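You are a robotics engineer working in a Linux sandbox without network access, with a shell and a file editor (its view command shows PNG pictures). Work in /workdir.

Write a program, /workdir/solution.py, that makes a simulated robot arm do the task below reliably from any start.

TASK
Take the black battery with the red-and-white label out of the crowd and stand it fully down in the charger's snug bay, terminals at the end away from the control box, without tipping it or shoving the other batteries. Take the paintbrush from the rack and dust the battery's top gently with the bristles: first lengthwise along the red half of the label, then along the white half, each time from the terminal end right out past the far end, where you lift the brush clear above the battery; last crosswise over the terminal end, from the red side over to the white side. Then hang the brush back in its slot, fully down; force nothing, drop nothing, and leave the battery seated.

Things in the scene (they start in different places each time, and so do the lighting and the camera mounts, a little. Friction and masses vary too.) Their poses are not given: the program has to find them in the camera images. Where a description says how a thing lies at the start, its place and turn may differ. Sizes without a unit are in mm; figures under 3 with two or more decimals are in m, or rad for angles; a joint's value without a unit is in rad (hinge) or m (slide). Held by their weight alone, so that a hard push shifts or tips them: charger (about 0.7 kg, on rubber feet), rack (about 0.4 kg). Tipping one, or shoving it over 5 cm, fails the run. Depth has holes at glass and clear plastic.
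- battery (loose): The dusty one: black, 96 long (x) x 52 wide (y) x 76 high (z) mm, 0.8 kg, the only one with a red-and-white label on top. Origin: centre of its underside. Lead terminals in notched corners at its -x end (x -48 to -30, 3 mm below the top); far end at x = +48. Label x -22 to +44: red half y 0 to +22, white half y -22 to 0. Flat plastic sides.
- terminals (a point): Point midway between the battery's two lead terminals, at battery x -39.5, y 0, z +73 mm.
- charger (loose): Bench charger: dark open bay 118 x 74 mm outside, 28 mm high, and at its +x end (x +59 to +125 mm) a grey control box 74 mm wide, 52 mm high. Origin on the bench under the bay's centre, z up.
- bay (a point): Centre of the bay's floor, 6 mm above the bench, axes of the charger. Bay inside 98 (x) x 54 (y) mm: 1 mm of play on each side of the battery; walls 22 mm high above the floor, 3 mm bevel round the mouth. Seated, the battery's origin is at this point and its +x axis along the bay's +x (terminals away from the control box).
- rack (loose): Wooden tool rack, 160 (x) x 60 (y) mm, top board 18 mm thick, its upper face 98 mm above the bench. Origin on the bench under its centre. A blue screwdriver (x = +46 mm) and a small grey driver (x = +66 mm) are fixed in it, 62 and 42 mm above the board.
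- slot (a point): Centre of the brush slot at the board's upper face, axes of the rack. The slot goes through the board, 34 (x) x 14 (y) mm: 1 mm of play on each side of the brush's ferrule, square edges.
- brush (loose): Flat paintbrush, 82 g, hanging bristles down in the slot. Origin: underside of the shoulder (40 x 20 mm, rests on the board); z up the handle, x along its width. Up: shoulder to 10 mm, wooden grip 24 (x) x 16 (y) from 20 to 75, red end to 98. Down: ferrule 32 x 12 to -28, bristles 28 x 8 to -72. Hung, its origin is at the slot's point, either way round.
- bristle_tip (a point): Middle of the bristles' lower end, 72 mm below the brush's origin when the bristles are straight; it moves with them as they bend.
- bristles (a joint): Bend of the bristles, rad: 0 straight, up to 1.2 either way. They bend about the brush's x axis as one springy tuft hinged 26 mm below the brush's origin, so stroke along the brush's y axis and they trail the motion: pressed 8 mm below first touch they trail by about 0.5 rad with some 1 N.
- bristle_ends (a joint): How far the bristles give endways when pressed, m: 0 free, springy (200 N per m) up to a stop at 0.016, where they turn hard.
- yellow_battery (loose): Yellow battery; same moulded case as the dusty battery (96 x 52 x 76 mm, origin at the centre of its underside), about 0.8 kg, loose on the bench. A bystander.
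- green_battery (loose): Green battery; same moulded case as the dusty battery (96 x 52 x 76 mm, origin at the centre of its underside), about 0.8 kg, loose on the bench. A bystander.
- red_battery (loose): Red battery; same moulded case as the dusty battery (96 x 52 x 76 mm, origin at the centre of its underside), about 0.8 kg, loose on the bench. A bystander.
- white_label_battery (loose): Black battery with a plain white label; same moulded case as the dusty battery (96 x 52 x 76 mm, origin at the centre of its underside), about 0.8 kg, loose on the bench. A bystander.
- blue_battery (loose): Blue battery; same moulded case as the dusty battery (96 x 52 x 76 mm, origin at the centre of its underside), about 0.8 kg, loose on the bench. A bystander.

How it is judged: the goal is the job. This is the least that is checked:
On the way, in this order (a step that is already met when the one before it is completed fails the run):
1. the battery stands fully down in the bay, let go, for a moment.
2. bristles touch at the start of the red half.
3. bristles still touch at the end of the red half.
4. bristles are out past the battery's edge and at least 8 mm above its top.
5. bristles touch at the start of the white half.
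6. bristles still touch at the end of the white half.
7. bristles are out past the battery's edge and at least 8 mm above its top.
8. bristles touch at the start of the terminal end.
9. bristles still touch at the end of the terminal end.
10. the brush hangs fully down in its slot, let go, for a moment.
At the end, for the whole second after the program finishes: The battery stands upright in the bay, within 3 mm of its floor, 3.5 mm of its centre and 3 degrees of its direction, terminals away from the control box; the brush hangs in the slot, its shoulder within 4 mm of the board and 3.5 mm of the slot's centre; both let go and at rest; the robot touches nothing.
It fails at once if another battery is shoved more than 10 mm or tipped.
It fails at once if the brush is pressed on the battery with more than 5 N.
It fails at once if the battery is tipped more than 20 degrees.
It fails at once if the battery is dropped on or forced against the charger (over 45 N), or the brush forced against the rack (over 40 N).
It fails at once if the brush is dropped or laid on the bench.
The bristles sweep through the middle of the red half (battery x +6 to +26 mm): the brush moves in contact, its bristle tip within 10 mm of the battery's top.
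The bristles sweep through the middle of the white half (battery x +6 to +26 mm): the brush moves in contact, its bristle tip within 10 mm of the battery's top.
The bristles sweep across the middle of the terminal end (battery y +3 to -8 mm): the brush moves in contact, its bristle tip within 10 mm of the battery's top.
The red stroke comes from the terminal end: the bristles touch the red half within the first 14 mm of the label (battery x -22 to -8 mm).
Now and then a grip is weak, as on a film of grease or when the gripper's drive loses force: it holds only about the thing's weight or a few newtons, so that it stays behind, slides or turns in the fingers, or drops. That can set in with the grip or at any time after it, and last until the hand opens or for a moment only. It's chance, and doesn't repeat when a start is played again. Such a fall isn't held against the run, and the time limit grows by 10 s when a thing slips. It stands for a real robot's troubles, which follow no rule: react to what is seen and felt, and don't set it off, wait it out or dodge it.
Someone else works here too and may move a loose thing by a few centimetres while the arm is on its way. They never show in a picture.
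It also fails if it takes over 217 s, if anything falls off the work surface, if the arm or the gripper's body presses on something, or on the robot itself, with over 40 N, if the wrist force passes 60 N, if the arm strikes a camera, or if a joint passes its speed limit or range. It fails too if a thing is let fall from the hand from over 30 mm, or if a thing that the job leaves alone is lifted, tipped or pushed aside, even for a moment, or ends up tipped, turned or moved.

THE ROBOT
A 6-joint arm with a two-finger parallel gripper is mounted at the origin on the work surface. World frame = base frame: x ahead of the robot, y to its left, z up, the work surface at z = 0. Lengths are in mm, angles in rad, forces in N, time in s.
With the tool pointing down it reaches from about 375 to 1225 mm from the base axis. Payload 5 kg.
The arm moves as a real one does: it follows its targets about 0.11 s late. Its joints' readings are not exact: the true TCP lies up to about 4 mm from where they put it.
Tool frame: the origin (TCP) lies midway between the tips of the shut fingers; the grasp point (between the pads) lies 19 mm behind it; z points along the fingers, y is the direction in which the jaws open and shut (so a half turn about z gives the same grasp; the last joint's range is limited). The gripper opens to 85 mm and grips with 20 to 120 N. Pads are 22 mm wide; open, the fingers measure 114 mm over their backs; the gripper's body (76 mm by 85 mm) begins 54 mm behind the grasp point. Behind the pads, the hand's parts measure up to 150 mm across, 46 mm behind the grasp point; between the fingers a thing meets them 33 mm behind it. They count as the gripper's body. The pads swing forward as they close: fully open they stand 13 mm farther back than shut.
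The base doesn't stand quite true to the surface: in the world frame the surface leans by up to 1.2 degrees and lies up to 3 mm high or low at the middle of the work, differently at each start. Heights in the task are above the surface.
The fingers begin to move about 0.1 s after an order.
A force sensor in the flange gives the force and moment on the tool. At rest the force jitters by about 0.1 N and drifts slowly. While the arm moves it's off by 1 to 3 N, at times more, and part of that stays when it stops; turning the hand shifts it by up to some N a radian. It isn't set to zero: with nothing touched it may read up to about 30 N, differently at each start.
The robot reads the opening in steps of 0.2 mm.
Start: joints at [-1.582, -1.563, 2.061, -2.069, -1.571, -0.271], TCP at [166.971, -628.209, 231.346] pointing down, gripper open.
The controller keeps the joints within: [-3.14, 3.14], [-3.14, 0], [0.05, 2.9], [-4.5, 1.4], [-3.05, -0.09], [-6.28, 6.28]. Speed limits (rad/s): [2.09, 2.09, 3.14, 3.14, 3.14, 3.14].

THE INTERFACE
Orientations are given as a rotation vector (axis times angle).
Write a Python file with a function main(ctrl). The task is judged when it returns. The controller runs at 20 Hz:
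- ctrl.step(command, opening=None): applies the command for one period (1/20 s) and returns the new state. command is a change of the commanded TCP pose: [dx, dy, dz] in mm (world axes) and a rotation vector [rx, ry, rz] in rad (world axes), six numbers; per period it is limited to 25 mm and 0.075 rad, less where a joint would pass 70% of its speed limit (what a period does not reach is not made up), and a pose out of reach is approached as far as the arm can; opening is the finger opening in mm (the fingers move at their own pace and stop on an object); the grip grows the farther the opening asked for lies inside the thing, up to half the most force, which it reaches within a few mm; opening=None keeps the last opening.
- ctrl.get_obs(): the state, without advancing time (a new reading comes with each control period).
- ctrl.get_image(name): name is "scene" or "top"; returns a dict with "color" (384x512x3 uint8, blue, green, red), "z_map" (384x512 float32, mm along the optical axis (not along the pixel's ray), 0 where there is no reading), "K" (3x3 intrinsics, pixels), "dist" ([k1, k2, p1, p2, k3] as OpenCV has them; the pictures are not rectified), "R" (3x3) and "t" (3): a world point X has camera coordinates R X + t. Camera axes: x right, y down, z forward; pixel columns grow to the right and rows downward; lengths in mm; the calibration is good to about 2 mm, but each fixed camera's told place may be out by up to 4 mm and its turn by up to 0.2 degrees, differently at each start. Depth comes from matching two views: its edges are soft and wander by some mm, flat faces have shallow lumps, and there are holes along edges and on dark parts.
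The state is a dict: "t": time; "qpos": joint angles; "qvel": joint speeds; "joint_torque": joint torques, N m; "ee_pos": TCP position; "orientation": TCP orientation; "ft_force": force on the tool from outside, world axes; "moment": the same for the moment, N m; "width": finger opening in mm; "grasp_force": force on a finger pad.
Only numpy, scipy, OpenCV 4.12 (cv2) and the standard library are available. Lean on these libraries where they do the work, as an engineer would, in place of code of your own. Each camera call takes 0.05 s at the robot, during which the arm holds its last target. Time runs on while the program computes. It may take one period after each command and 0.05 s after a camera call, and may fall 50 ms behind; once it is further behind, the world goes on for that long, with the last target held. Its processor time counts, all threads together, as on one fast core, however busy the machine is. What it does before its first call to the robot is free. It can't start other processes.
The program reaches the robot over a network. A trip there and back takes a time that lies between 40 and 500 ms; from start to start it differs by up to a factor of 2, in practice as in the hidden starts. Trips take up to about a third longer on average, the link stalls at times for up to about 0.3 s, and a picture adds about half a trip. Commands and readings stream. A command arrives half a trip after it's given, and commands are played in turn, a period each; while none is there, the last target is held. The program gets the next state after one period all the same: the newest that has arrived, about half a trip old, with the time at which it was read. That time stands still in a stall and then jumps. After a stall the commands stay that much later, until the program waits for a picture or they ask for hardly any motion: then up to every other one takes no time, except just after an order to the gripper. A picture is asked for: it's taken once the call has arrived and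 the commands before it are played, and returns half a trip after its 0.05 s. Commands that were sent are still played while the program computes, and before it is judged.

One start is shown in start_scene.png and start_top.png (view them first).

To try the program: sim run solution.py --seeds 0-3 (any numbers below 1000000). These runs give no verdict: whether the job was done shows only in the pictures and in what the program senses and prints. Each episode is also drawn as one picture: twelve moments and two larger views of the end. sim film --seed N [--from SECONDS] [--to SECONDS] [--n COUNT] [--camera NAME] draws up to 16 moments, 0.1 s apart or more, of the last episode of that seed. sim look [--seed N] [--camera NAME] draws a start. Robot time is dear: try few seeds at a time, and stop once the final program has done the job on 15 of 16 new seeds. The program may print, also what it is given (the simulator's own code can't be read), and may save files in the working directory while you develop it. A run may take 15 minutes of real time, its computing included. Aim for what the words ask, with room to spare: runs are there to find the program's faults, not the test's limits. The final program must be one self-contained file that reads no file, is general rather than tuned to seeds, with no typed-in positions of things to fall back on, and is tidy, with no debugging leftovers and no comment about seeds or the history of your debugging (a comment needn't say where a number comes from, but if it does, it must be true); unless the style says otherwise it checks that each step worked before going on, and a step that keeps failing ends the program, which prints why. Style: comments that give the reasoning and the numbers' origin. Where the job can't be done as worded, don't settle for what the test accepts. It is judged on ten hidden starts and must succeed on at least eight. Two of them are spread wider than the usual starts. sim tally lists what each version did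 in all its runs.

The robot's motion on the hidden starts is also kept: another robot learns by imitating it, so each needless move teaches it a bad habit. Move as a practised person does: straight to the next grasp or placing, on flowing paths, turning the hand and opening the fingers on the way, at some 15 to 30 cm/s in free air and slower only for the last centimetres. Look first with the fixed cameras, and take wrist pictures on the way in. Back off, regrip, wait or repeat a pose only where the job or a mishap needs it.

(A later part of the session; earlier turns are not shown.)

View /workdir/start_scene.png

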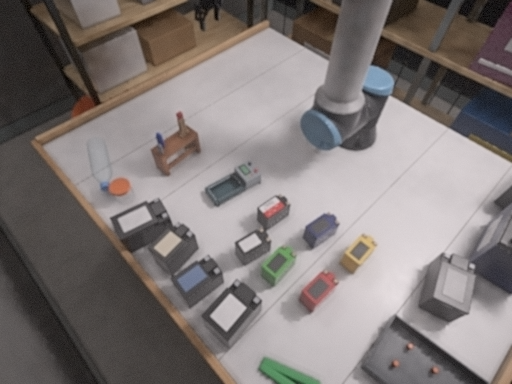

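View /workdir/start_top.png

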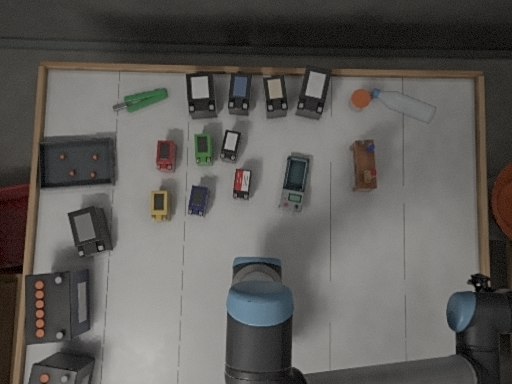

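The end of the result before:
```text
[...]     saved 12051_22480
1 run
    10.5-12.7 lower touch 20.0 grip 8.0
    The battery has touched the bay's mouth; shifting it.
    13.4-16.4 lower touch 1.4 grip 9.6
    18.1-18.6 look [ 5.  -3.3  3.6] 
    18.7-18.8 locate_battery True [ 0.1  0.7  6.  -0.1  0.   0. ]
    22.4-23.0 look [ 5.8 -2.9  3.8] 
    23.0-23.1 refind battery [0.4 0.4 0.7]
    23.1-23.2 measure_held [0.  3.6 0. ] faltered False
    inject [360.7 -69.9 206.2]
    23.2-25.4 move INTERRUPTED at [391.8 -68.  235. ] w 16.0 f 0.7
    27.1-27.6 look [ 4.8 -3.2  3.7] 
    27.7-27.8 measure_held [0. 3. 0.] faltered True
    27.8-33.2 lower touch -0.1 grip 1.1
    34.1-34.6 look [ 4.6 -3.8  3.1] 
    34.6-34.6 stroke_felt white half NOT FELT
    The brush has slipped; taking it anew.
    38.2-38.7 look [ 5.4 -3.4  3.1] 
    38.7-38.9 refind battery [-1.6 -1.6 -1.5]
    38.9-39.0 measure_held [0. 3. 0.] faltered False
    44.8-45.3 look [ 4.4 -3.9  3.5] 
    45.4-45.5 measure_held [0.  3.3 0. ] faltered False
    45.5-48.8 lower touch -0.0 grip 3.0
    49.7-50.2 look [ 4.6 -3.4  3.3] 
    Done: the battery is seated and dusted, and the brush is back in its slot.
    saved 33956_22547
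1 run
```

```bash
cd /workdir; cat dev/p1.py dev/p2.py > solution.py; awk 'length>100{print NR": "$0}' solution.py; sed -n '/^# -* motion/,/# ---- seeing/p' solution.py | grep -n '#\|"""' ; python3 - <<'E'
import ast,re
s=open('/workdir/solution.py').read();t=ast.parse(s)
names=set()
for n in ast.walk(t):
    if isinstance(n,(ast.FunctionDef,ast.ClassDef)):names.add(n.name)
    if isinstance(n,ast.Name) and isinstance(n.ctx,ast.Store):names.add(n.id)
    if isinstance(n,ast.Attribute) and isinstance(n.ctx,ast.Store):names.add(n.attr)
    if isinstance(n,ast.arg):names.add(n.arg)
print([n for n in names if len(re.findall(r'\b%s\b'%n,s))<2])
E
sed -n '/# ---- seeing/,$p' solution.py
```

```text
1:# --------------------------------------------------------------------------- motion
4:FAST, BRISK, NEAR = 280.0, 190.0, 120.0  # mm/s: in free air, straight up or down, between things
5:SLIDE, FEEL = 30.0, 6.0  # mm/s: inside a fit, and where a touch may come
6:TURN_RATE = 1.35  # rad/s; the controller allows 1.5
7:TOOL_DOWN = np.diag([1.0, -1.0, -1.0])  # the tool's axes in the hand's frame
8:GRASP_POINT = 19.0  # above the TCP
9:FIRM = 45.0  # N: a sound grip reads about 60
10:PAD_STIFFNESS = 78.0  # measured: N of grip per mm that the fingers are ordered inside a thing
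14:    """Streams smooth paths of the hand, in the bench frame, and keeps the readings."""
18:        self.poses, self.loads = [], []  # a load is force and moment (N mm), in world axes
22:        self.lags = [10]  # periods from an order to the reading that shows it carried out
23:        self.unloaded = self.loads[-1]  # the load just before the latest touch
24:        self.gripped = None  # width of the thing in the fingers
25:        self.faltered = False  # whether the present grip has been weak at any time
39:        if gap(self.poses[-1], self.poses[-2]) > 5:  # only a fast move shows the lag clearly
48:        """Hold still until the readings show the end of the last order."""
56:        """Force and moment in the hand's frame, compared with an earlier load."""
60:        """Poses, one per period, along legs of (pose, speed).  Averaging the polyline over
61:        `blend` seconds rounds its corners and ramps the speed up and down."""
75:        """Follow the legs.  If watch() turns false, brake along the path and return False."""
86:        """The fingers are ordered 6 mm inside the thing, so they close further if it is gone."""
95:        """Close firmly on a thing of this width; a grip that stays feeble is taken anew."""
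114:        """Orders are played in turn, so a move given after this one starts with the hand open."""
119:        """Go back down to where the thing was gripped, with a grip so light that the fingers
120:        slide on it if it has slipped and so lands early."""
126:        """Lower the held thing into a fit until it touches; returns the hand's height then.
133:        """
148:            # A grip that has gone weak yields as it is, and would drop the thing if eased.
152:                if grip < 2.5 * fit.light_grip:  # trim slowly, as the reading is late
167:                limit = 8.0  # the sensor is off by up to 3 N while the arm moves fast
180:    """How a thing is lowered into its place."""
181:    width: float  # across the fingers
182:    sag: float  # measured: how far the arm gives under its weight
184:    touch: float  # upward force that means it has caught on the mouth
185:    weak_touch: float  # any touch, if the grip has gone weak
186:    seated: float  # upward force that means it is fully down
193:# A thing was measured to slide at twice the grip.  So the light grips bear twice the battery's
194:# weight and ten times the brush's, yet give way well below the 45 N and 40 N that are allowed.
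199:# ------------------------------------------------------------------------------ job
202:    """A straight stroke over the battery's top, measured from the middle of that."""
204:    direction: float  # from the battery's x axis
205:    across: float  # how far to the left of the middle it runs
206:    landing: float  # where along it the bristles come down
207:    edge: float  # where along it the battery ends
211:# The hand in the thing's frame.  The pads are well on it, and it can still slide up by
212:# 10 mm or more before it meets the palm, 52 mm above the TCP.
214:HEADROOM = 16.0  # kept above whatever is passed over
215:INNER_REACH = 440.0  # paths keep this far from the base; the arm's limit is 375
217:PRESS = 8.5  # below first touch: about 1 N, and far from both losing touch and the 5 N limit
219:DRAG = 50.0  # N mm; measured: the trailing bristles give about 150, noise about 15
223:TRAIL = 24.0  # the most the tip lags behind the handle: 46 mm of tuft bent by 0.55 rad
224:# Offsets (along, across the slot) tried if the ferrule lands on the slot's edge: steps of
225:# less than the 2 mm of play, across first, since gripping may have rocked the rack that way.
231:    """Things' poses are kept as the scene camera sees them; adding `shift` gives the arm's."""
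235:        # The top camera has the clearest view, but only until the arm is over the work.
238:        # Each camera's bench height is out by more than the bench is (3 mm), so halve it.
255:        self.shift = offset / 2  # until the hand is seen, trust the two cameras alike
256:        self.ring_seen = False  # whether the latest picture showed the wrist's ring
258:        # Whatever stands about, apart from the battery and the rack, which are known better.
265:        self.held = None  # pose of the held thing in the hand's frame
266:        self.brush_taken = None  # the hand's pose, and the rack's, when the brush was gripped
267:        self.slot_middle = 0.0  # how far across from that pose the slot's middle was felt to be
269:    # ---- seeing
['main', 'ROLL']
    # ---- seeing

    def look(self):
        """Take a picture, update `shift` from the wrist's ring, and return the hand as seen."""
        self.arm.hold(0.15)  # the arm follows 0.11 s late
        camera = self.camera
        camera.load(self.ctrl.get_image("scene"))
        self.arm.read(self.ctrl.get_obs())
        expected = self.arm.target - self.shift
        hand, quality = camera.fit(WRIST, expected, (X, Y, Z), depth_weight=5)
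        # The joints' error (4 mm) and the camera's (4 mm and 0.2 degrees) add up to about 12 mm.
        self.ring_seen = quality > 0.25 and abs(hand - expected).max() < 15
        if self.ring_seen:
            # The height is taken only before the first grasp: a constant error cancels
            # between a grasp and the placing that follows, whereas a changing one does not.
            known = 3 if self.held is None else 2
            self.shift[:known] = (self.arm.target - hand)[:known]
        else:
            hand = expected

        # The hand is left out of the other fits: palm, body, and the fingers' linkages.
        half = self.arm.state["width"] / 2
        camera.blank_out(carry(hand, np.vstack(peg(0, 0, 40, 125, 250))))
        camera.blank_out(carry(hand, np.vstack(box(-22, 22, -40, 40, 60, 90)
                                               + [disc(0, 0, 38, 125)])))
        for side in (-1, 1):
            behind_battery = self.arm.gripped == BATTERY_WIDTH \
                and side * carry(invert(hand), camera.eye)[Y] < 0
            outline = np.vstack([rect(-12, 12, half - 1, half + 12, 40 if behind_battery else 2),
                                 rect(-15, 15, half - 3, half + 30, 55),
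                                 rect(-17, 17, 0, half + 30, 100)])
            camera.blank_out(carry(hand, outline * [1, side, 1]))
        return hand

    def refind(self, name, shape, last, moved=2.5):
        """A thing's pose in the latest picture; the earlier one, from a clearer view, stands
        unless the thing has moved."""
        found, score = self.camera.find_near(shape, last)
        if score < 0.45:
            raise Failure(f"the {name} is no longer to be seen")
        still = gap(found, last) < moved and abs(wrap(found[YAW] - last[YAW])) < np.radians(2)
        return last if still else found

    def measure_held(self, shape, hand):
        """The held thing's pose in the hand as seen.  Flat pads let it only slide down
        between them and turn about the jaws' axis."""
        pivot = pose(z=GRASP_POINT)
        options = [compose(pivot + pose(pitch=turn), raised(self.held - pivot, -slide))
                   for turn in np.radians(np.arange(-48, 49, 6)) for slide in range(-8, 41, 4)]
        places = np.array([compose(hand, option) for option in options])
        best = options[self.camera.best_by_depth(shape, places)]
        turned = abs(best[PITCH] - self.held[PITCH]) > np.radians(10)
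        seen, quality = self.fit_held(shape, hand, self.held, turned=False)
        if turned or abs(best[Z] - seen[Z]) > 5:
            start = best if turned else raised(seen, best[Z] - seen[Z])
            other, other_quality = self.fit_held(shape, hand, start, turned)
            if other_quality > quality + (0.01 if self.arm.faltered else 0.05):
                seen = other
        return seen

    def fit_held(self, shape, hand, start, turned):
        """Refine the held thing's pose in the hand; returns it and the fit's quality."""
        if turned or shape is LIFTED_BATTERY:
            return self.camera.fit(shape, start, (X, Z, PITCH), hand, depth_weight=15)
        # The slim brush shows a slight turn too poorly to fit it.  It is left free across the
        # line of sight, or else a small error in the hand's place would pass for a slip.
        toward = self.camera.eye - hand[:3]
        view = pose(*hand[:3], yaw=np.arctan2(toward[Y], toward[X]))
        before = compose(invert(view), compose(hand, start))
        after, quality = self.camera.fit(shape, before, (Y, Z), view, depth_weight=5)
        return raised(start, after[Z] - before[Z]), quality

    # ---- getting about

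    def route(self, goal, hang=0.0, lift=0.0):
        """Legs to goal, like a string drawn taut over whatever stands near the straight line.
        hang is how far the load reaches below the TCP; lift, how far to go straight up first."""
        start = self.arm.target
        # Half the open hand or the load, and 40 mm for a rack that somebody has moved.
        radius = 95.0 if self.arm.gripped is None else 65.0
        goal = turned_near(goal, start[YAW])
        if abs(goal[YAW]) > 1.5 * np.pi:  # the last joint ends at a full turn
            goal[YAW] -= 2 * np.pi * np.sign(goal[YAW])
        along = np.linspace(0, 1, max(int(gap(start, goal) / 15), 8))
        line = start + along[:, None] * (goal - start)
        reach = np.hypot(line[:, X], line[:, Y])
        line[:, :2] *= np.maximum(1, min(INNER_REACH, reach[0], reach[-1]) / reach)[:, None]

        tops = [(x, y, SLOT[Z]) for x in range(-80, 81, 20) for y in (-30, 30)]
        tops += [(46, -10, 162), (66, 15, 142)]  # the two screwdrivers
        if self.brush_in_rack:
            tops.append((SLOT[X], 0, SLOT[Z] + BRUSH_TOP))
        control_box = rect(59, 125, -37, 37, 59)
        things = [self.clutter, carry(self.rack, tops), carry(self.charger, control_box)]
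        if self.arm.gripped != BATTERY_WIDTH:
            things.append(carry(self.battery, [(x, y, BATTERY_HEIGHT) for x in range(-48, 49, 24)
                                               for y in (-26, 26)]))
        things = np.vstack(things) + self.shift[:3]
        near = np.hypot(line[:, :1] - things[:, 0], line[:, 1:2] - things[:, 1]) < radius
        need = np.where(near, things[:, 2], 0).max(1) + HEADROOM + hang
        need[[0, -1]] = np.maximum(need[[0, -1]], [start[Z] + lift, goal[Z]])
        hull = ConvexHull(np.c_[np.r_[along, 0, 1], np.r_[need, -1000, -1000]]).vertices
        upper = np.sort(hull[hull < len(along)])
        line[:, Z] = np.interp(along, along[upper], need[upper])
        return [(line[0], BRISK), *[(p, FAST) for p in line[1:]], (goal, BRISK)]

    def hand_for(self, where):
        """The hand's pose that brings the held thing to a place the camera has seen."""
        return compose(where + self.shift, invert(self.held))

    # ---- the battery

    def locate_battery(self, disturbed):
        """Find the battery in the latest picture; after a fall it may be anywhere, or lean."""
        def labelled(where):  # measured: the other batteries' labels score up to 0.4
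            return self.camera.search(LABEL, where, 0, [where[YAW]])[1] > 0.55

        found = self.camera.find_near(BATTERY, self.battery)[0]
        if not labelled(found):
            rough = max((self.camera.find_anywhere(BATTERY, base)
                         for base in (0, 16, BAY_RIM, BATTERY_HEIGHT)), key=lambda f: f[1])[0]
            found, disturbed = self.camera.find_near(BATTERY, rough, reach=15)[0], True
            if not labelled(found):
                return False
        if disturbed:
            free = self.camera.fit(BATTERY, found, range(6), depth_weight=5)[0]
            level = abs(free[PITCH:]).max() < np.radians(4)
            if level and abs(free[Z] - BAY_FLOOR / 2) < 8:
                found[Z] = BAY_FLOOR if gap(free, self.charger) < 10 else 0.0
                found = self.camera.fit(BATTERY, found * [1, 1, 1, 1, 0, 0])[0]
            else:
                found = free
        self.battery = found
        return True

    def battery_seated(self):
        """By the latest pose; the bay's walls leave no place between seated and far off."""
        error = compose(invert(compose(self.charger, SEAT)), self.battery)
        return abs(error[:3]).max() < 5 and abs(error[3:]).max() < np.radians(4)

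    def reach_battery(self, disturbed):
        """Bring the hand to just above the battery and find it from there."""
        for attempt in range(3):
            if attempt or not disturbed:  # after a mishap, first look from where the hand is
                # Stopping a little short keeps the hand out of the camera's line of sight.
                away = self.battery[:2] - self.camera.eye[:2]
                hover = compose(self.battery, BATTERY_GRASP) * [1, 1, 1, 1, 0, 0] + self.shift
                hover += pose(*20 * away / np.linalg.norm(away), 80 + 40 * (attempt == 2))
                self.arm.opening = BATTERY_WIDTH + 16
                self.arm.move(self.route(turned_near(hover, self.arm.target[YAW], np.pi)))
            self.look()
            if self.locate_battery(disturbed) and (
                    self.battery_seated() or gap(self.battery + self.shift, self.arm.target) < 90):
                return
        raise Failure("the battery is not to be seen standing upright")

    def grasp_battery(self):
        arm = self.arm
        # A finger is 14.5 mm thick; it goes down the middle of the narrower gap.
        beside = carry(invert(self.battery), self.clutter[self.clutter[:, 2] > 50])
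        beside = abs(beside[(abs(beside[:, 0]) < 20) & (abs(beside[:, 1]) > 32), 1])
        room = np.sort(np.r_[beside, [99] * 3])[2] - BATTERY_WIDTH / 2  # two may be noise
        arm.opening = BATTERY_WIDTH + np.clip(room - 14.5, 6, 16)
        grasp = compose(self.battery, BATTERY_GRASP)
        if abs(wrap(grasp[YAW] - arm.target[YAW])) > np.pi / 2:
            grasp = compose(grasp, pose(yaw=np.pi))
        self.held = compose(invert(grasp), self.battery)
        grasp += self.shift
        above = compose(grasp, pose(z=60))
        if arm.target[Z] < above[Z] - 15:
            arm.move([(raised(arm.target, above[Z] - arm.target[Z]), NEAR)])
        arm.move([(above, NEAR), (grasp, NEAR)])
        return arm.grip(BATTERY_WIDTH)

    def put_battery_back(self, grasp):
        """Stand a badly held battery where it came from, which also sets it straight."""
< truncated lines 241-252 >
... and lower it in; True if it felt seated."""
        arm, grasp = self.arm, self.arm.target
        # Cruising over the other batteries it is also in good view against the bench.
        cruise = BATTERY_HEIGHT + HEADROOM + 2
        hover = self.hand_for(raised(self.charger, cruise))
        arrived = arm.move(self.route(hover, BATTERY_GRASP[Z], lift=40), watch=arm.secure)
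        if not arrived and arm.secure():  # weak for a moment only, but it may hang lower now
            legs = self.route(raised(hover, 10), BATTERY_GRASP[Z] + 25)
            arrived = arm.move(legs, watch=arm.secure)
        if arrived:
            hand = self.look()
            seen = self.measure_held(LIFTED_BATTERY, hand)
            slip = abs(seen - self.held)
            arrived = arm.secure() and slip[Z] < 8 and slip[PITCH] < np.radians(7)
        if not arrived:
            print("The battery has slipped; taking it anew.")
            if arm.holding():
                self.put_battery_back(grasp)
            arm.release(BATTERY_WIDTH + 16)
            return False
        self.charger = self.refind("charger", CHARGER, self.charger)

        # Its outline beside the charger's tells where it hangs.  Unless it has slipped, its
        # height is known better from how far it was lifted, and it is square to the hand.
        hanging = compose(hand, seen)
        if not arm.faltered:
            hanging[Z:] = compose(arm.target - self.shift, raised(self.held, -IN_BAY.sag))[Z:]
        outline = self.camera.fit(LIFTED_BATTERY, hanging, (X, Y))[0]
        if self.ring_seen:  # across, the fingers have centred it under the ring: a second opinion
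            across = carry(invert(hand), outline[:3])[Y]
            outline[:3] -= across / 2 * axes(hand)[:, Y]
        self.held = compose(invert(arm.target - self.shift), outline)
        seat = compose(self.charger, SEAT)
        goal = turned_near(self.hand_for(seat), arm.target[YAW])
        self.battery = seat
        seated = self.insert_battery(goal, doubt=4.0 if arm.faltered else 1.2)
        arm.release(BATTERY_WIDTH + 10)
        if not seated:
            arm.move([(raised(arm.target, 75), BRISK)])
        return seated

    def insert_battery(self, goal, doubt):
        """Lower it in; from a touch on the bevel, the moment tells which way to shift."""
        arm = self.arm
        mouth = goal[Z] + BAY_RIM - BAY_FLOOR
        first_touch, clear = mouth + doubt, mouth - 2 - doubt
        for _ in range(2 * ATTEMPTS):
            touch = arm.lower(goal, IN_BAY, first_touch, clear, lead=1.5)
            if touch is None or touch < (goal[Z] + mouth) / 2:
                return touch is not None
            arm.catch_up()
            force, moment = arm.load_change(arm.unloaded)
            if force[Z] < IN_BAY.touch:  # it has slid off the bevel into the bay
                first_touch, clear = arm.target[Z], min(clear, arm.target[Z] - 0.5)
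                continue
            print("The battery has touched the bay's mouth; shifting it.")
            lever = 265 - self.held[Z]  # measured: the sensor is 265 mm above the TCP
            contact = (np.array([-moment[Y], moment[X]]) - lever * force[:2]) / force[Z]
            # A touch along one side can lie anywhere on it; squaring plays that part down.
            edge = np.clip(contact / [48, 26], -1, 1)
            nudge = -edge * abs(edge) / np.linalg.norm(edge ** 2) * 1.9  # under the 2 mm of play
            goal = turned_near(compose(goal, pose(*nudge)), goal[YAW])
            first_touch, clear = touch + 1, min(clear, touch - 2)
            # Sliding has slackened the light grip, which might now let the battery sink.
            arm.opening = IN_BAY.light_opening - 0.1
            arm.move([(raised(arm.target, touch + 1.5 - arm.target[Z]), SLIDE)], blend=0.15)
        raise Failure("the battery keeps catching on the bay's mouth")

    def seat_battery(self):
        """Ends over the brush, with a picture in which the battery is seated."""
        for attempt in range(ATTEMPTS + 1):
            self.reach_battery(disturbed=attempt > 0)
            if not self.battery_seated():
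                if not self.grasp_battery():
                    self.arm.move([(raised(self.arm.target, 75), BRISK)])
                    continue
                if not self.place_battery():
                    continue
            self.reach_brush()
            # Somebody may have moved the charger, and the battery with it.
            self.charger = self.refind("charger", LOADED_CHARGER, self.charger)
            self.battery = compose(self.charger, SEAT)
            if not self.locate_battery(disturbed=True) or self.battery_seated():
                return  # it was felt to seat, so being hidden by the arm is no objection
        raise Failure("the battery could not be seated in the bay")

    # ---- the brush

    def reach_brush(self):
        hover = compose(compose(self.rack, SLOT), pose(z=BRUSH_TOP + HEADROOM + 2)) + self.shift
        legs = self.route(turned_near(hover, self.arm.target[YAW], np.pi))
        self.arm.move(legs)
        self.look()

    def brush_in_slot(self):
        """The brush's pose if the latest picture shows it in the slot, else None."""
        self.rack = self.refind("rack", RACK_WITH_BRUSH, self.rack, moved=1.0)
        hung = compose(self.rack, SLOT)
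        handle = self.camera.search(HANDLE, hung, 9, [hung[YAW]])[1]
        return hung if handle > 0.4 else None

    def take_brush(self):
        """From above the rack, where the latest picture was taken."""
        arm = self.arm
        for attempt in range(ATTEMPTS):
            if attempt:
                self.reach_brush()
            hung = self.brush_in_slot()
            if hung is None:
                raise Failure("the brush is not in the rack")
            hung = turned_near(hung, arm.target[YAW], np.pi)
            grasp = compose(hung, BRUSH_GRASP) + self.shift
            arm.opening = HANDLE_THICKNESS + 20
            if arm.target[Z] > grasp[Z] + 5:  # unless it has only just been set down again
                arm.move([(raised(grasp, 54), NEAR), (grasp, NEAR)])
            if arm.grip(HANDLE_THICKNESS):
                # If the closing fingers have pressed the ferrule on a wall of the slot, the
                # middle lies 1 mm the other way.  The jolt in the moment shows which wall
                # (measured: 50 N mm or more, against 20 of noise).
                moments = np.array(arm.loads[-10:])[:, 3:] @ axes(grasp)[:, X]
                jolt = max(moments[-4:] - np.median(moments[:-4]), key=abs)
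                self.slot_middle = np.clip(jolt / 100, -0.9, 0.9)
                self.held, self.brush_in_rack = invert(BRUSH_GRASP), False
                self.brush_taken = grasp, self.rack
                return
        raise Failure("the brush cannot be gripped")

    def stroke_line(self, stroke):
        """The stroke's axes (x along it), and the hand's pose at which the straight bristles
        just touch the battery's top at the stroke's origin."""
        frame = compose(compose(self.battery, pose(z=BATTERY_HEIGHT, yaw=stroke.direction)),
                        pose(y=stroke.across))
        # The bristles bend along the brush's y axis, either way.  Lengthwise strokes turn the
        # hand toward the middle of its range; the cross stroke turns it back as for the rack.
        yaw = self.brush_taken[0][YAW]
        if not stroke.direction:
            yaw -= np.copysign(np.pi / 2, yaw)
        brush = turned_near(compose(frame, pose(z=BRISTLE_REACH, yaw=np.pi / 2)), yaw, np.pi)
        return axes(frame), turned_near(self.hand_for(brush), yaw)

    def stroke_legs(self, stroke, press):
        """From above its start to above and beyond the battery's edge."""
        frame, origin = self.stroke_line(stroke)
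        landing, out = stroke.landing, stroke.edge + TRAIL
        # Landing on a slant makes the bristles trail instead of being stubbed.
        profile = ((landing - 8, 20, FAST), (landing - 4, 4, NEAR), (landing + press, -press, 60),
                   (out, -press, STROKE_SPEED), (out + 10, 24, NEAR))
        return [(origin + pose(*frame @ [along, 0, height]), speed)
                for along, height, speed in profile]

    def stroke_felt(self, stroke, frame, origin, since):
        """Whether the bristles dragged all along the stroke, by the readings from `since` on."""
        poses = np.array(self.arm.poses[since:])
        along, across, height = ((poses - origin)[:, :3] @ frame).T
        # The sensor's zero shifts as the hand turns, so take it near by, at this stroke's turn.
        facing = abs(wrap(poses[:, YAW] - origin[YAW])) < 0.1
        drag = np.array(self.arm.loads[since:])[:, 3:] @ frame[:, Y]
        free = facing & (height > 4) & (np.hypot(along, across) < 120)
        on_line = facing & (height < 0) & (abs(across) < 4)
        halves = [on_line & (along > a) & (along < b)
                  for a, b in ((stroke.landing + 12, 12), (12, stroke.edge + 4))]
        felt = [np.median(drag[half]) - np.median(drag[free]) if half.any() and free.any() else 0
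                for half in halves]
        return min(felt) > DRAG

    def check_brush(self, hand):
        """Whether the brush is still held as it was; if it has slipped, note how it now sits."""
        if not self.arm.holding():
            return False
        seen = self.measure_held(BRUSH, hand)
        slip = abs(seen - self.held)
        # The fit is good to about 3 mm, so a grip that felt sound gets the benefit of the doubt.
        slipped = slip[Z] > (5 if self.arm.faltered else 9) or slip[PITCH] > np.radians(8)
        if slipped:
            self.held = seen
        return not slipped

    def hung_pose(self):
        """The hand's pose for the brush hung, from where it was taken: going back to the
        same joint angles is more exact than any picture."""
        grasp, rack_then = self.brush_taken
        slot = compose(grasp, invert(BRUSH_GRASP) + pose(y=self.slot_middle)) - self.shift
        slot = compose(compose(self.rack, invert(rack_then)), slot)
        return turned_near(self.hand_for(slot), grasp[YAW])

    def to_rack(self):
        """Legs to where the bristles are just above the slot."""
        hang = BRISTLE_REACH - self.held[Z] + 15 * self.arm.faltered
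        hover = raised(self.hung_pose(), hang + self.held[Z] + HEADROOM)
        return self.route(hover, hang)

    def insert_brush(self, doubt):
        """Lower the brush into the slot; its height is known to within `doubt`."""
        arm, centre = self.arm, self.hung_pose()
        goal, lead = centre, 1.8
        first_touch, clear = centre[Z] + FERRULE_LENGTH + np.array([doubt, -doubt - 0.4])
        offsets = [(x, y * np.copysign(1, self.slot_middle)) for x, y in SLOT_SEARCH]
        while offsets:
            touch = arm.lower(goal, IN_SLOT, first_touch, clear, lead)
            if touch is None or touch < goal[Z] + FERRULE_LENGTH / 2:
                return
            arm.catch_up()
            resting = arm.poses[-1][Z]
            if arm.load_change(arm.unloaded)[0][Z] < IN_SLOT.weak_touch:  # it has gone in after all
                first_touch, clear = resting, min(clear, resting - 0.5)
                continue
            # It rests on the slot's edge, whose height is thus known: short pecks will do.
            if centre[Z] + FERRULE_LENGTH - resting > doubt + 7:
                break  # it has slid so far up that it would meet the palm
            print("The ferrule has touched the slot's edge; shifting it.")
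            goal = turned_near(compose(centre, pose(*offsets.pop(0))), centre[YAW])
            goal[Z] = resting + 0.4 - FERRULE_LENGTH
            first_touch, clear, lead = resting + 0.4, resting - 0.6, 1.0
            arm.move([(raised(arm.target, resting + 2 - arm.target[Z]), SLIDE)], blend=0.15)
        raise Failure("the brush does not go into its slot")

    def sweep(self, strokes, press):
        """Carry the brush over and make the strokes as one flowing path; False after a slip."""
        arm = self.arm
        start = self.stroke_legs(strokes[0], press)[0][0]
        if not arm.move(self.route(start, BRISTLE_REACH + BRUSH_GRASP[Z]), watch=arm.secure):
            return False
        hand = self.look()
        self.battery = self.refind("battery", BATTERY, self.battery, moved=0.0)
        if not self.check_brush(hand):
            return False
        legs = [leg for stroke in strokes for leg in self.stroke_legs(stroke, press)]
        return arm.move(legs, blend=0.3, watch=arm.secure)

    def hang_brush(self):
        """Ends with the hand open at the rack, also if the brush has left the fingers."""
        arm, grasp = self.arm, self.brush_taken[0]
        # If the grip falters on the way out of the slot, lifting on would only risk a fall.
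        over_slot = gap(arm.target, grasp) < 3
        in_slot = over_slot and arm.target[Z] - grasp[Z] < FERRULE_LENGTH - 4
        if in_slot:
            arm.set_down(grasp, IN_SLOT)
        elif arm.holding() and (over_slot or arm.move(self.to_rack(), watch=arm.holding)):
            hand = self.look()
            self.rack = self.refind("rack", EMPTY_RACK, self.rack)
            steady = self.check_brush(hand) and not arm.faltered
            if arm.holding():
                self.insert_brush(doubt=1.0 if steady else 6.0)
        arm.release(HANDLE_THICKNESS + 20)
        self.brush_in_rack = True
        if not in_slot:
            self.reach_brush()

    def dust(self):
        """Take the brush, make the strokes and hang it up.  After a slip it is hung up and
        taken anew, and the strokes go on from the first one that was not felt."""
        todo, press = list(STROKES), PRESS
        for _ in range(ATTEMPTS):
            self.take_brush()
            since = len(self.arm.poses)
            swept = self.sweep(todo, press)
            # The last readings are still on their way, so the strokes are judged afterwards.
            lines = {stroke: self.stroke_line(stroke) for stroke in todo}
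            self.hang_brush()
            while todo and self.stroke_felt(todo[0], *lines[todo[0]], since):
                todo.pop(0)
            if not todo:
                if self.brush_in_slot() is None:
                    raise Failure("the brush is not in the rack")
                return
            if swept:
                press += 3
                print(f"The bristles were not felt on the {todo[0].name}; pressing deeper.")
            else:
                print("The brush has slipped; taking it anew.")
        raise Failure(f"the bristles were not felt on the {todo[0].name}")


def main(ctrl):
    try:
        job = Job(ctrl)
        job.seat_battery()
        job.dust()
        print("Done: the battery is seated and dusted, and the brush is back in its slot.")
    except Failure as reason:
        print(f"Stopped: {reason}.")
```

```bash
cd /workdir; sed -i 's|^WORK_MIDDLE = .*|WORK_MIDDLE = np.array([650.0, 0.0, 0.0])  # the bench'"'"'s plane and the searches are centred here|' dev/p1.py
sed -i 's|# the most the tip lags behind the handle|# how far the tip lags behind the handle|; s|^# -* job$|&\n|' dev/p2.py
cat dev/p1.py dev/p2.py > solution.py; grep -n -A4 -- '-- job' solution.py; sim run solution.py --seeds 100-103
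```

```text
693:# ------------------------------------------------------------------------------ job
694-
695-
696-class Stroke(NamedTuple):
697-    """A straight stroke over the battery's top, measured from the middle of that."""
seed 100: ran (37.14 s, 1.26 s of it while the program computed)
  peaks (forces smoothed over 0.04 s; joint_speed as a share of its limit): {'wrist_N': 24.34, 'joint_speed': 0.49}
  printed:
    Done: the battery is seated and dusted, and the brush is back in its slot.
seed 101: ran (38.22 s, 1.47 s of it while the program computed)
  peaks (forces smoothed over 0.04 s; joint_speed as a share of its limit): {'wrist_N': 22.03, 'joint_speed': 0.54}
  printed:
    Done: the battery is seated and dusted, and the brush is back in its slot.
seed 102: ran (36.57 s, 1.39 s of it while the program computed)
  peaks (forces smoothed over 0.04 s; joint_speed as a share of its limit): {'wrist_N': 21.62, 'joint_speed': 0.5}; upsets: ['battery was moved 26 mm at 3.8 s']
  printed:
    Done: the battery is seated and dusted, and the brush is back in its slot.
seed 103: ran (38.91 s, 1.43 s of it while the program computed)
  peaks (forces smoothed over 0.04 s; joint_speed as a share of its limit): {'wrist_N': 31.25, 'joint_speed': 0.5}; upsets: ['battery was moved 18 mm at 4.1 s']
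  printed:
    The ferrule has touched the slot's edge; shifting it.
    The ferrule has touched the slot's edge; shifting it.
    Done: the battery is seated and dusted, and the brush is back in its slot.
seed 100 drawn, picture: /workdir/pics/film_54_100.png
seed 101 drawn, picture: /workdir/pics/film_54_101.png
seed 102 drawn, picture: /workdir/pics/film_54_102.png
seed 103 drawn, picture: /workdir/pics/film_54_103.png
4 run
```

View /workdir/pics/film_54_103.png

```bash
cd /workdir; sim film --seed 100 --from 21.5 --to 29.5 --n 16
```

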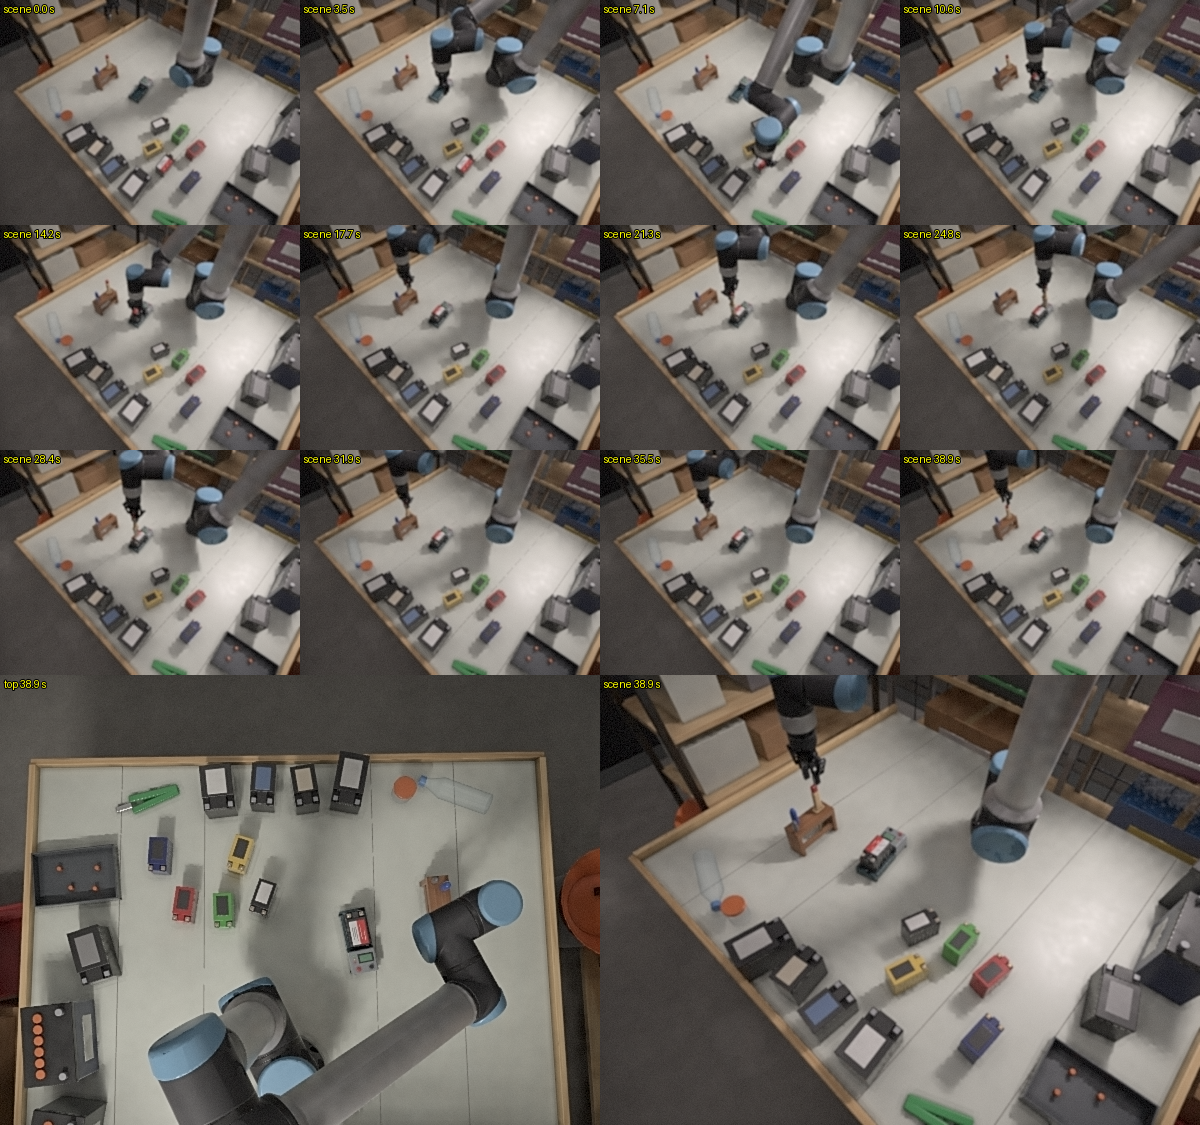

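```text
picture: /workdir/pics/part_1_100.png
```

View /workdir/pics/part_1_100.png

```bash
cd /workdir; python3 - <<'E'
import pickle,glob,os,numpy as np
np.set_printoptions(precision=1,suppress=True,linewidth=200)
for f in sorted(glob.glob('data/run_*.pk'),key=os.path.getmtime)[-18:]:
    L=pickle.load(open(f,'rb'))['log'];F=np.array([l[3]['ft_force'] for l in L]);T=np.array([l[0] for l in L]);out=[]
    for tag in('grasp_battery','insert_battery','take_brush','insert_brush'):
        i=np.where(T==tag)[0]
        if not len(i):continue
        i=np.r_[i,i[-1]+np.arange(1,8)];i=i[i<len(F)]
        d=F[i]-np.median(F[i[:10]],0);k=np.linalg.norm(d,axis=1).argmax();out.append(f'{tag[:10]} {d[k]}')
    m=np.isin(T,['sweep','stroke_legs']);print(f[9:-3],*out)
E
```

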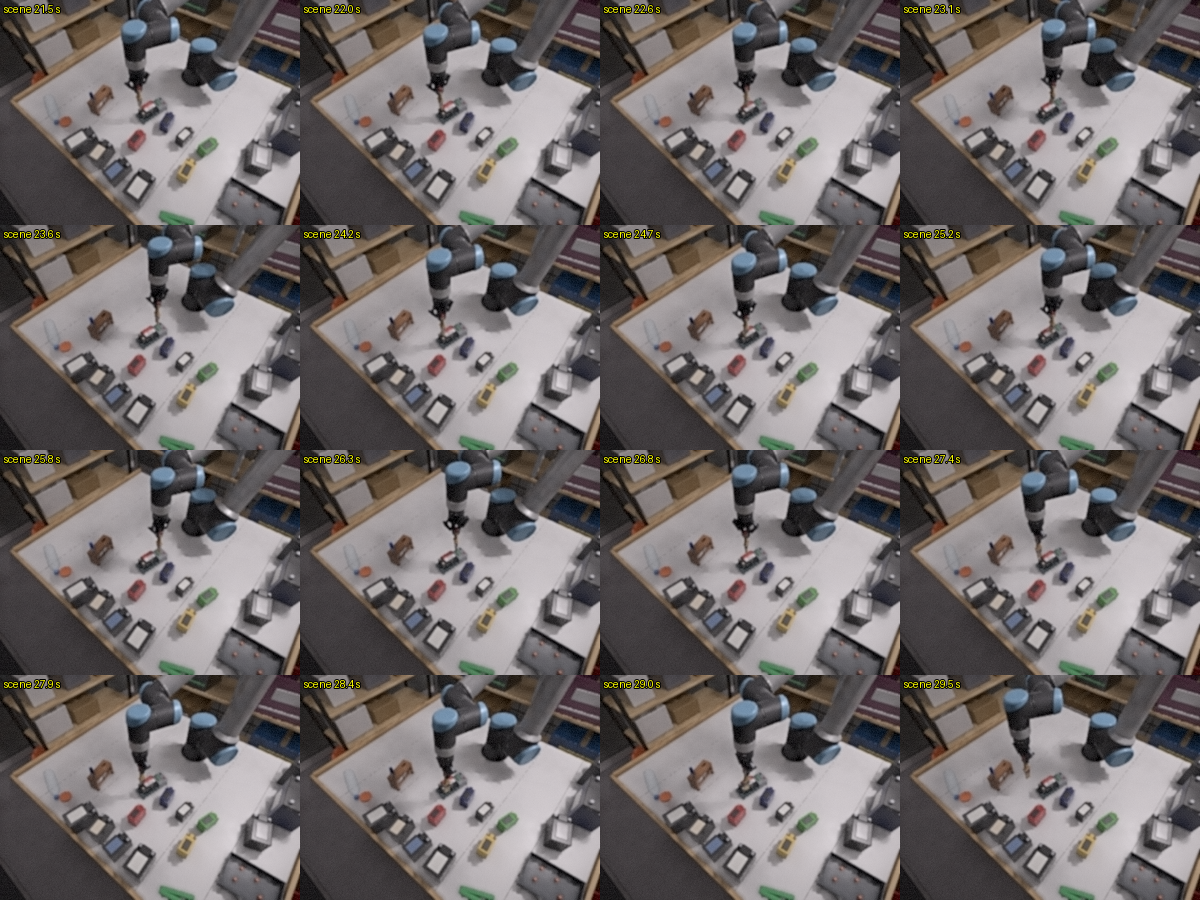

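```text
39292_21772 grasp_batt [ 0.2 -0.4 -8.9] insert_bat [-11.9   3.1  24.3] take_brush [ 0.7 -0.1  2. ] insert_bru [-0.4  1.8  7.7]
30890_21773 grasp_batt [ 4.2  2.8 -5. ] insert_bat [-4.  10.8 22.1] take_brush [1.7 3.2 1.1] insert_bru [-0.8  2.5  9.8]
12634_21774 grasp_batt [-0.3 -8.4  5.8] insert_bat [-7.9  5.7 17.5] take_brush [1.  3.6 2.1] insert_bru [-1.6  1.4  8.5]
14254_21776 grasp_batt [ 4.5 -3.8 -4.6] insert_bat [-10.5   9.7  27.6] take_brush [-2.3 -0.7 -0.4] insert_bru [0.1 1.6 7. ]
18963_21834 grasp_batt [-0.7  1.5  8.6] insert_bat [-10.2   6.4  25.3] take_brush [ 0.8 -1.9  1.6] insert_bru [-0.7  0.7  8.3]
10067_21835 grasp_batt [-12.7  20.9  52.6] insert_bat [-11.    7.9  22.4] take_brush [-2.6  1.3  9.3] insert_bru [-1.   1.5  9.2]
1603_21841 grasp_batt [ -1.5 -19.4  13.8] insert_bat [-10.7   6.2  25.2] take_brush [ 0.4 -0.1  1.6] insert_bru [-0.3  1.7 12.1]
31500_21842 grasp_batt [-0.9  0.6  7.5] insert_bat [-8.4  6.3 23.5] take_brush [-0.2  7.2  5.6] insert_bru [ 0.   1.4 12.3]
25229_21888 grasp_batt [  2.2 -12.8   5.4] insert_bat [-6.4  7.8 24. ] take_brush [ 1.3 -0.8  1.2] insert_bru [-1.   1.1  6.9]
40896_21899 grasp_batt [-14.3 -11.6  49.9] insert_bat [-9.6  5.1 21. ] take_brush [ 1.  -1.6  2.1] insert_bru [-1.   1.2  8.7]
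30890_22087 grasp_batt [-2.6 -3.1 10. ] insert_bat [-10.4   2.3  16.6] take_brush [1.3 3.3 1.1] insert_bru [-1.1  1.6  6.5]
14254_22160 grasp_batt [-2.4  1.1 17.9] insert_bat [-7.7  3.5 21.6] take_brush [-2.4  0.5 10.7]
33956_22339 grasp_batt [-0.2  1.1  5.3] insert_bat [-5.4  9.1 22.7] take_brush [ 0.3 -0.6  1.6] insert_bru [-0.6  1.7  8.5]
10276_22340 grasp_batt [-12.1  -2.2  50.6] insert_bat [-9.1  4.2 21.4] take_brush [-2.6 -0.3 -0.2] insert_bru [-0.6  1.8  7.1]
12051_22340 grasp_batt [-0.4  1.1  6.7] insert_bat [-5.1  4.6 13.9] take_brush [-0.1  2.2  4. ] insert_bru [-0.2  1.3  7. ]
4588_22368 grasp_batt [ 4.   3.2 -1.7] insert_bat [-6.3  7.7 23.8] take_brush [ 1.4  0.8 -1. ] insert_bru [-0.3  0.2  7. ]
12051_22480 grasp_batt [ -1.2 -19.1   9.1] insert_bat [-7.7  8.8 23.6] take_brush [-2.2  1.6 11.4] insert_bru [0.3 1.4 6.7]
33956_22547 grasp_batt [ 1.7  0.1 -4.9] insert_bat [-12.7   8.4  24.3] take_brush [ 0.8 -1.1  1.3] insert_bru [0.1 1.9 9.7]
```

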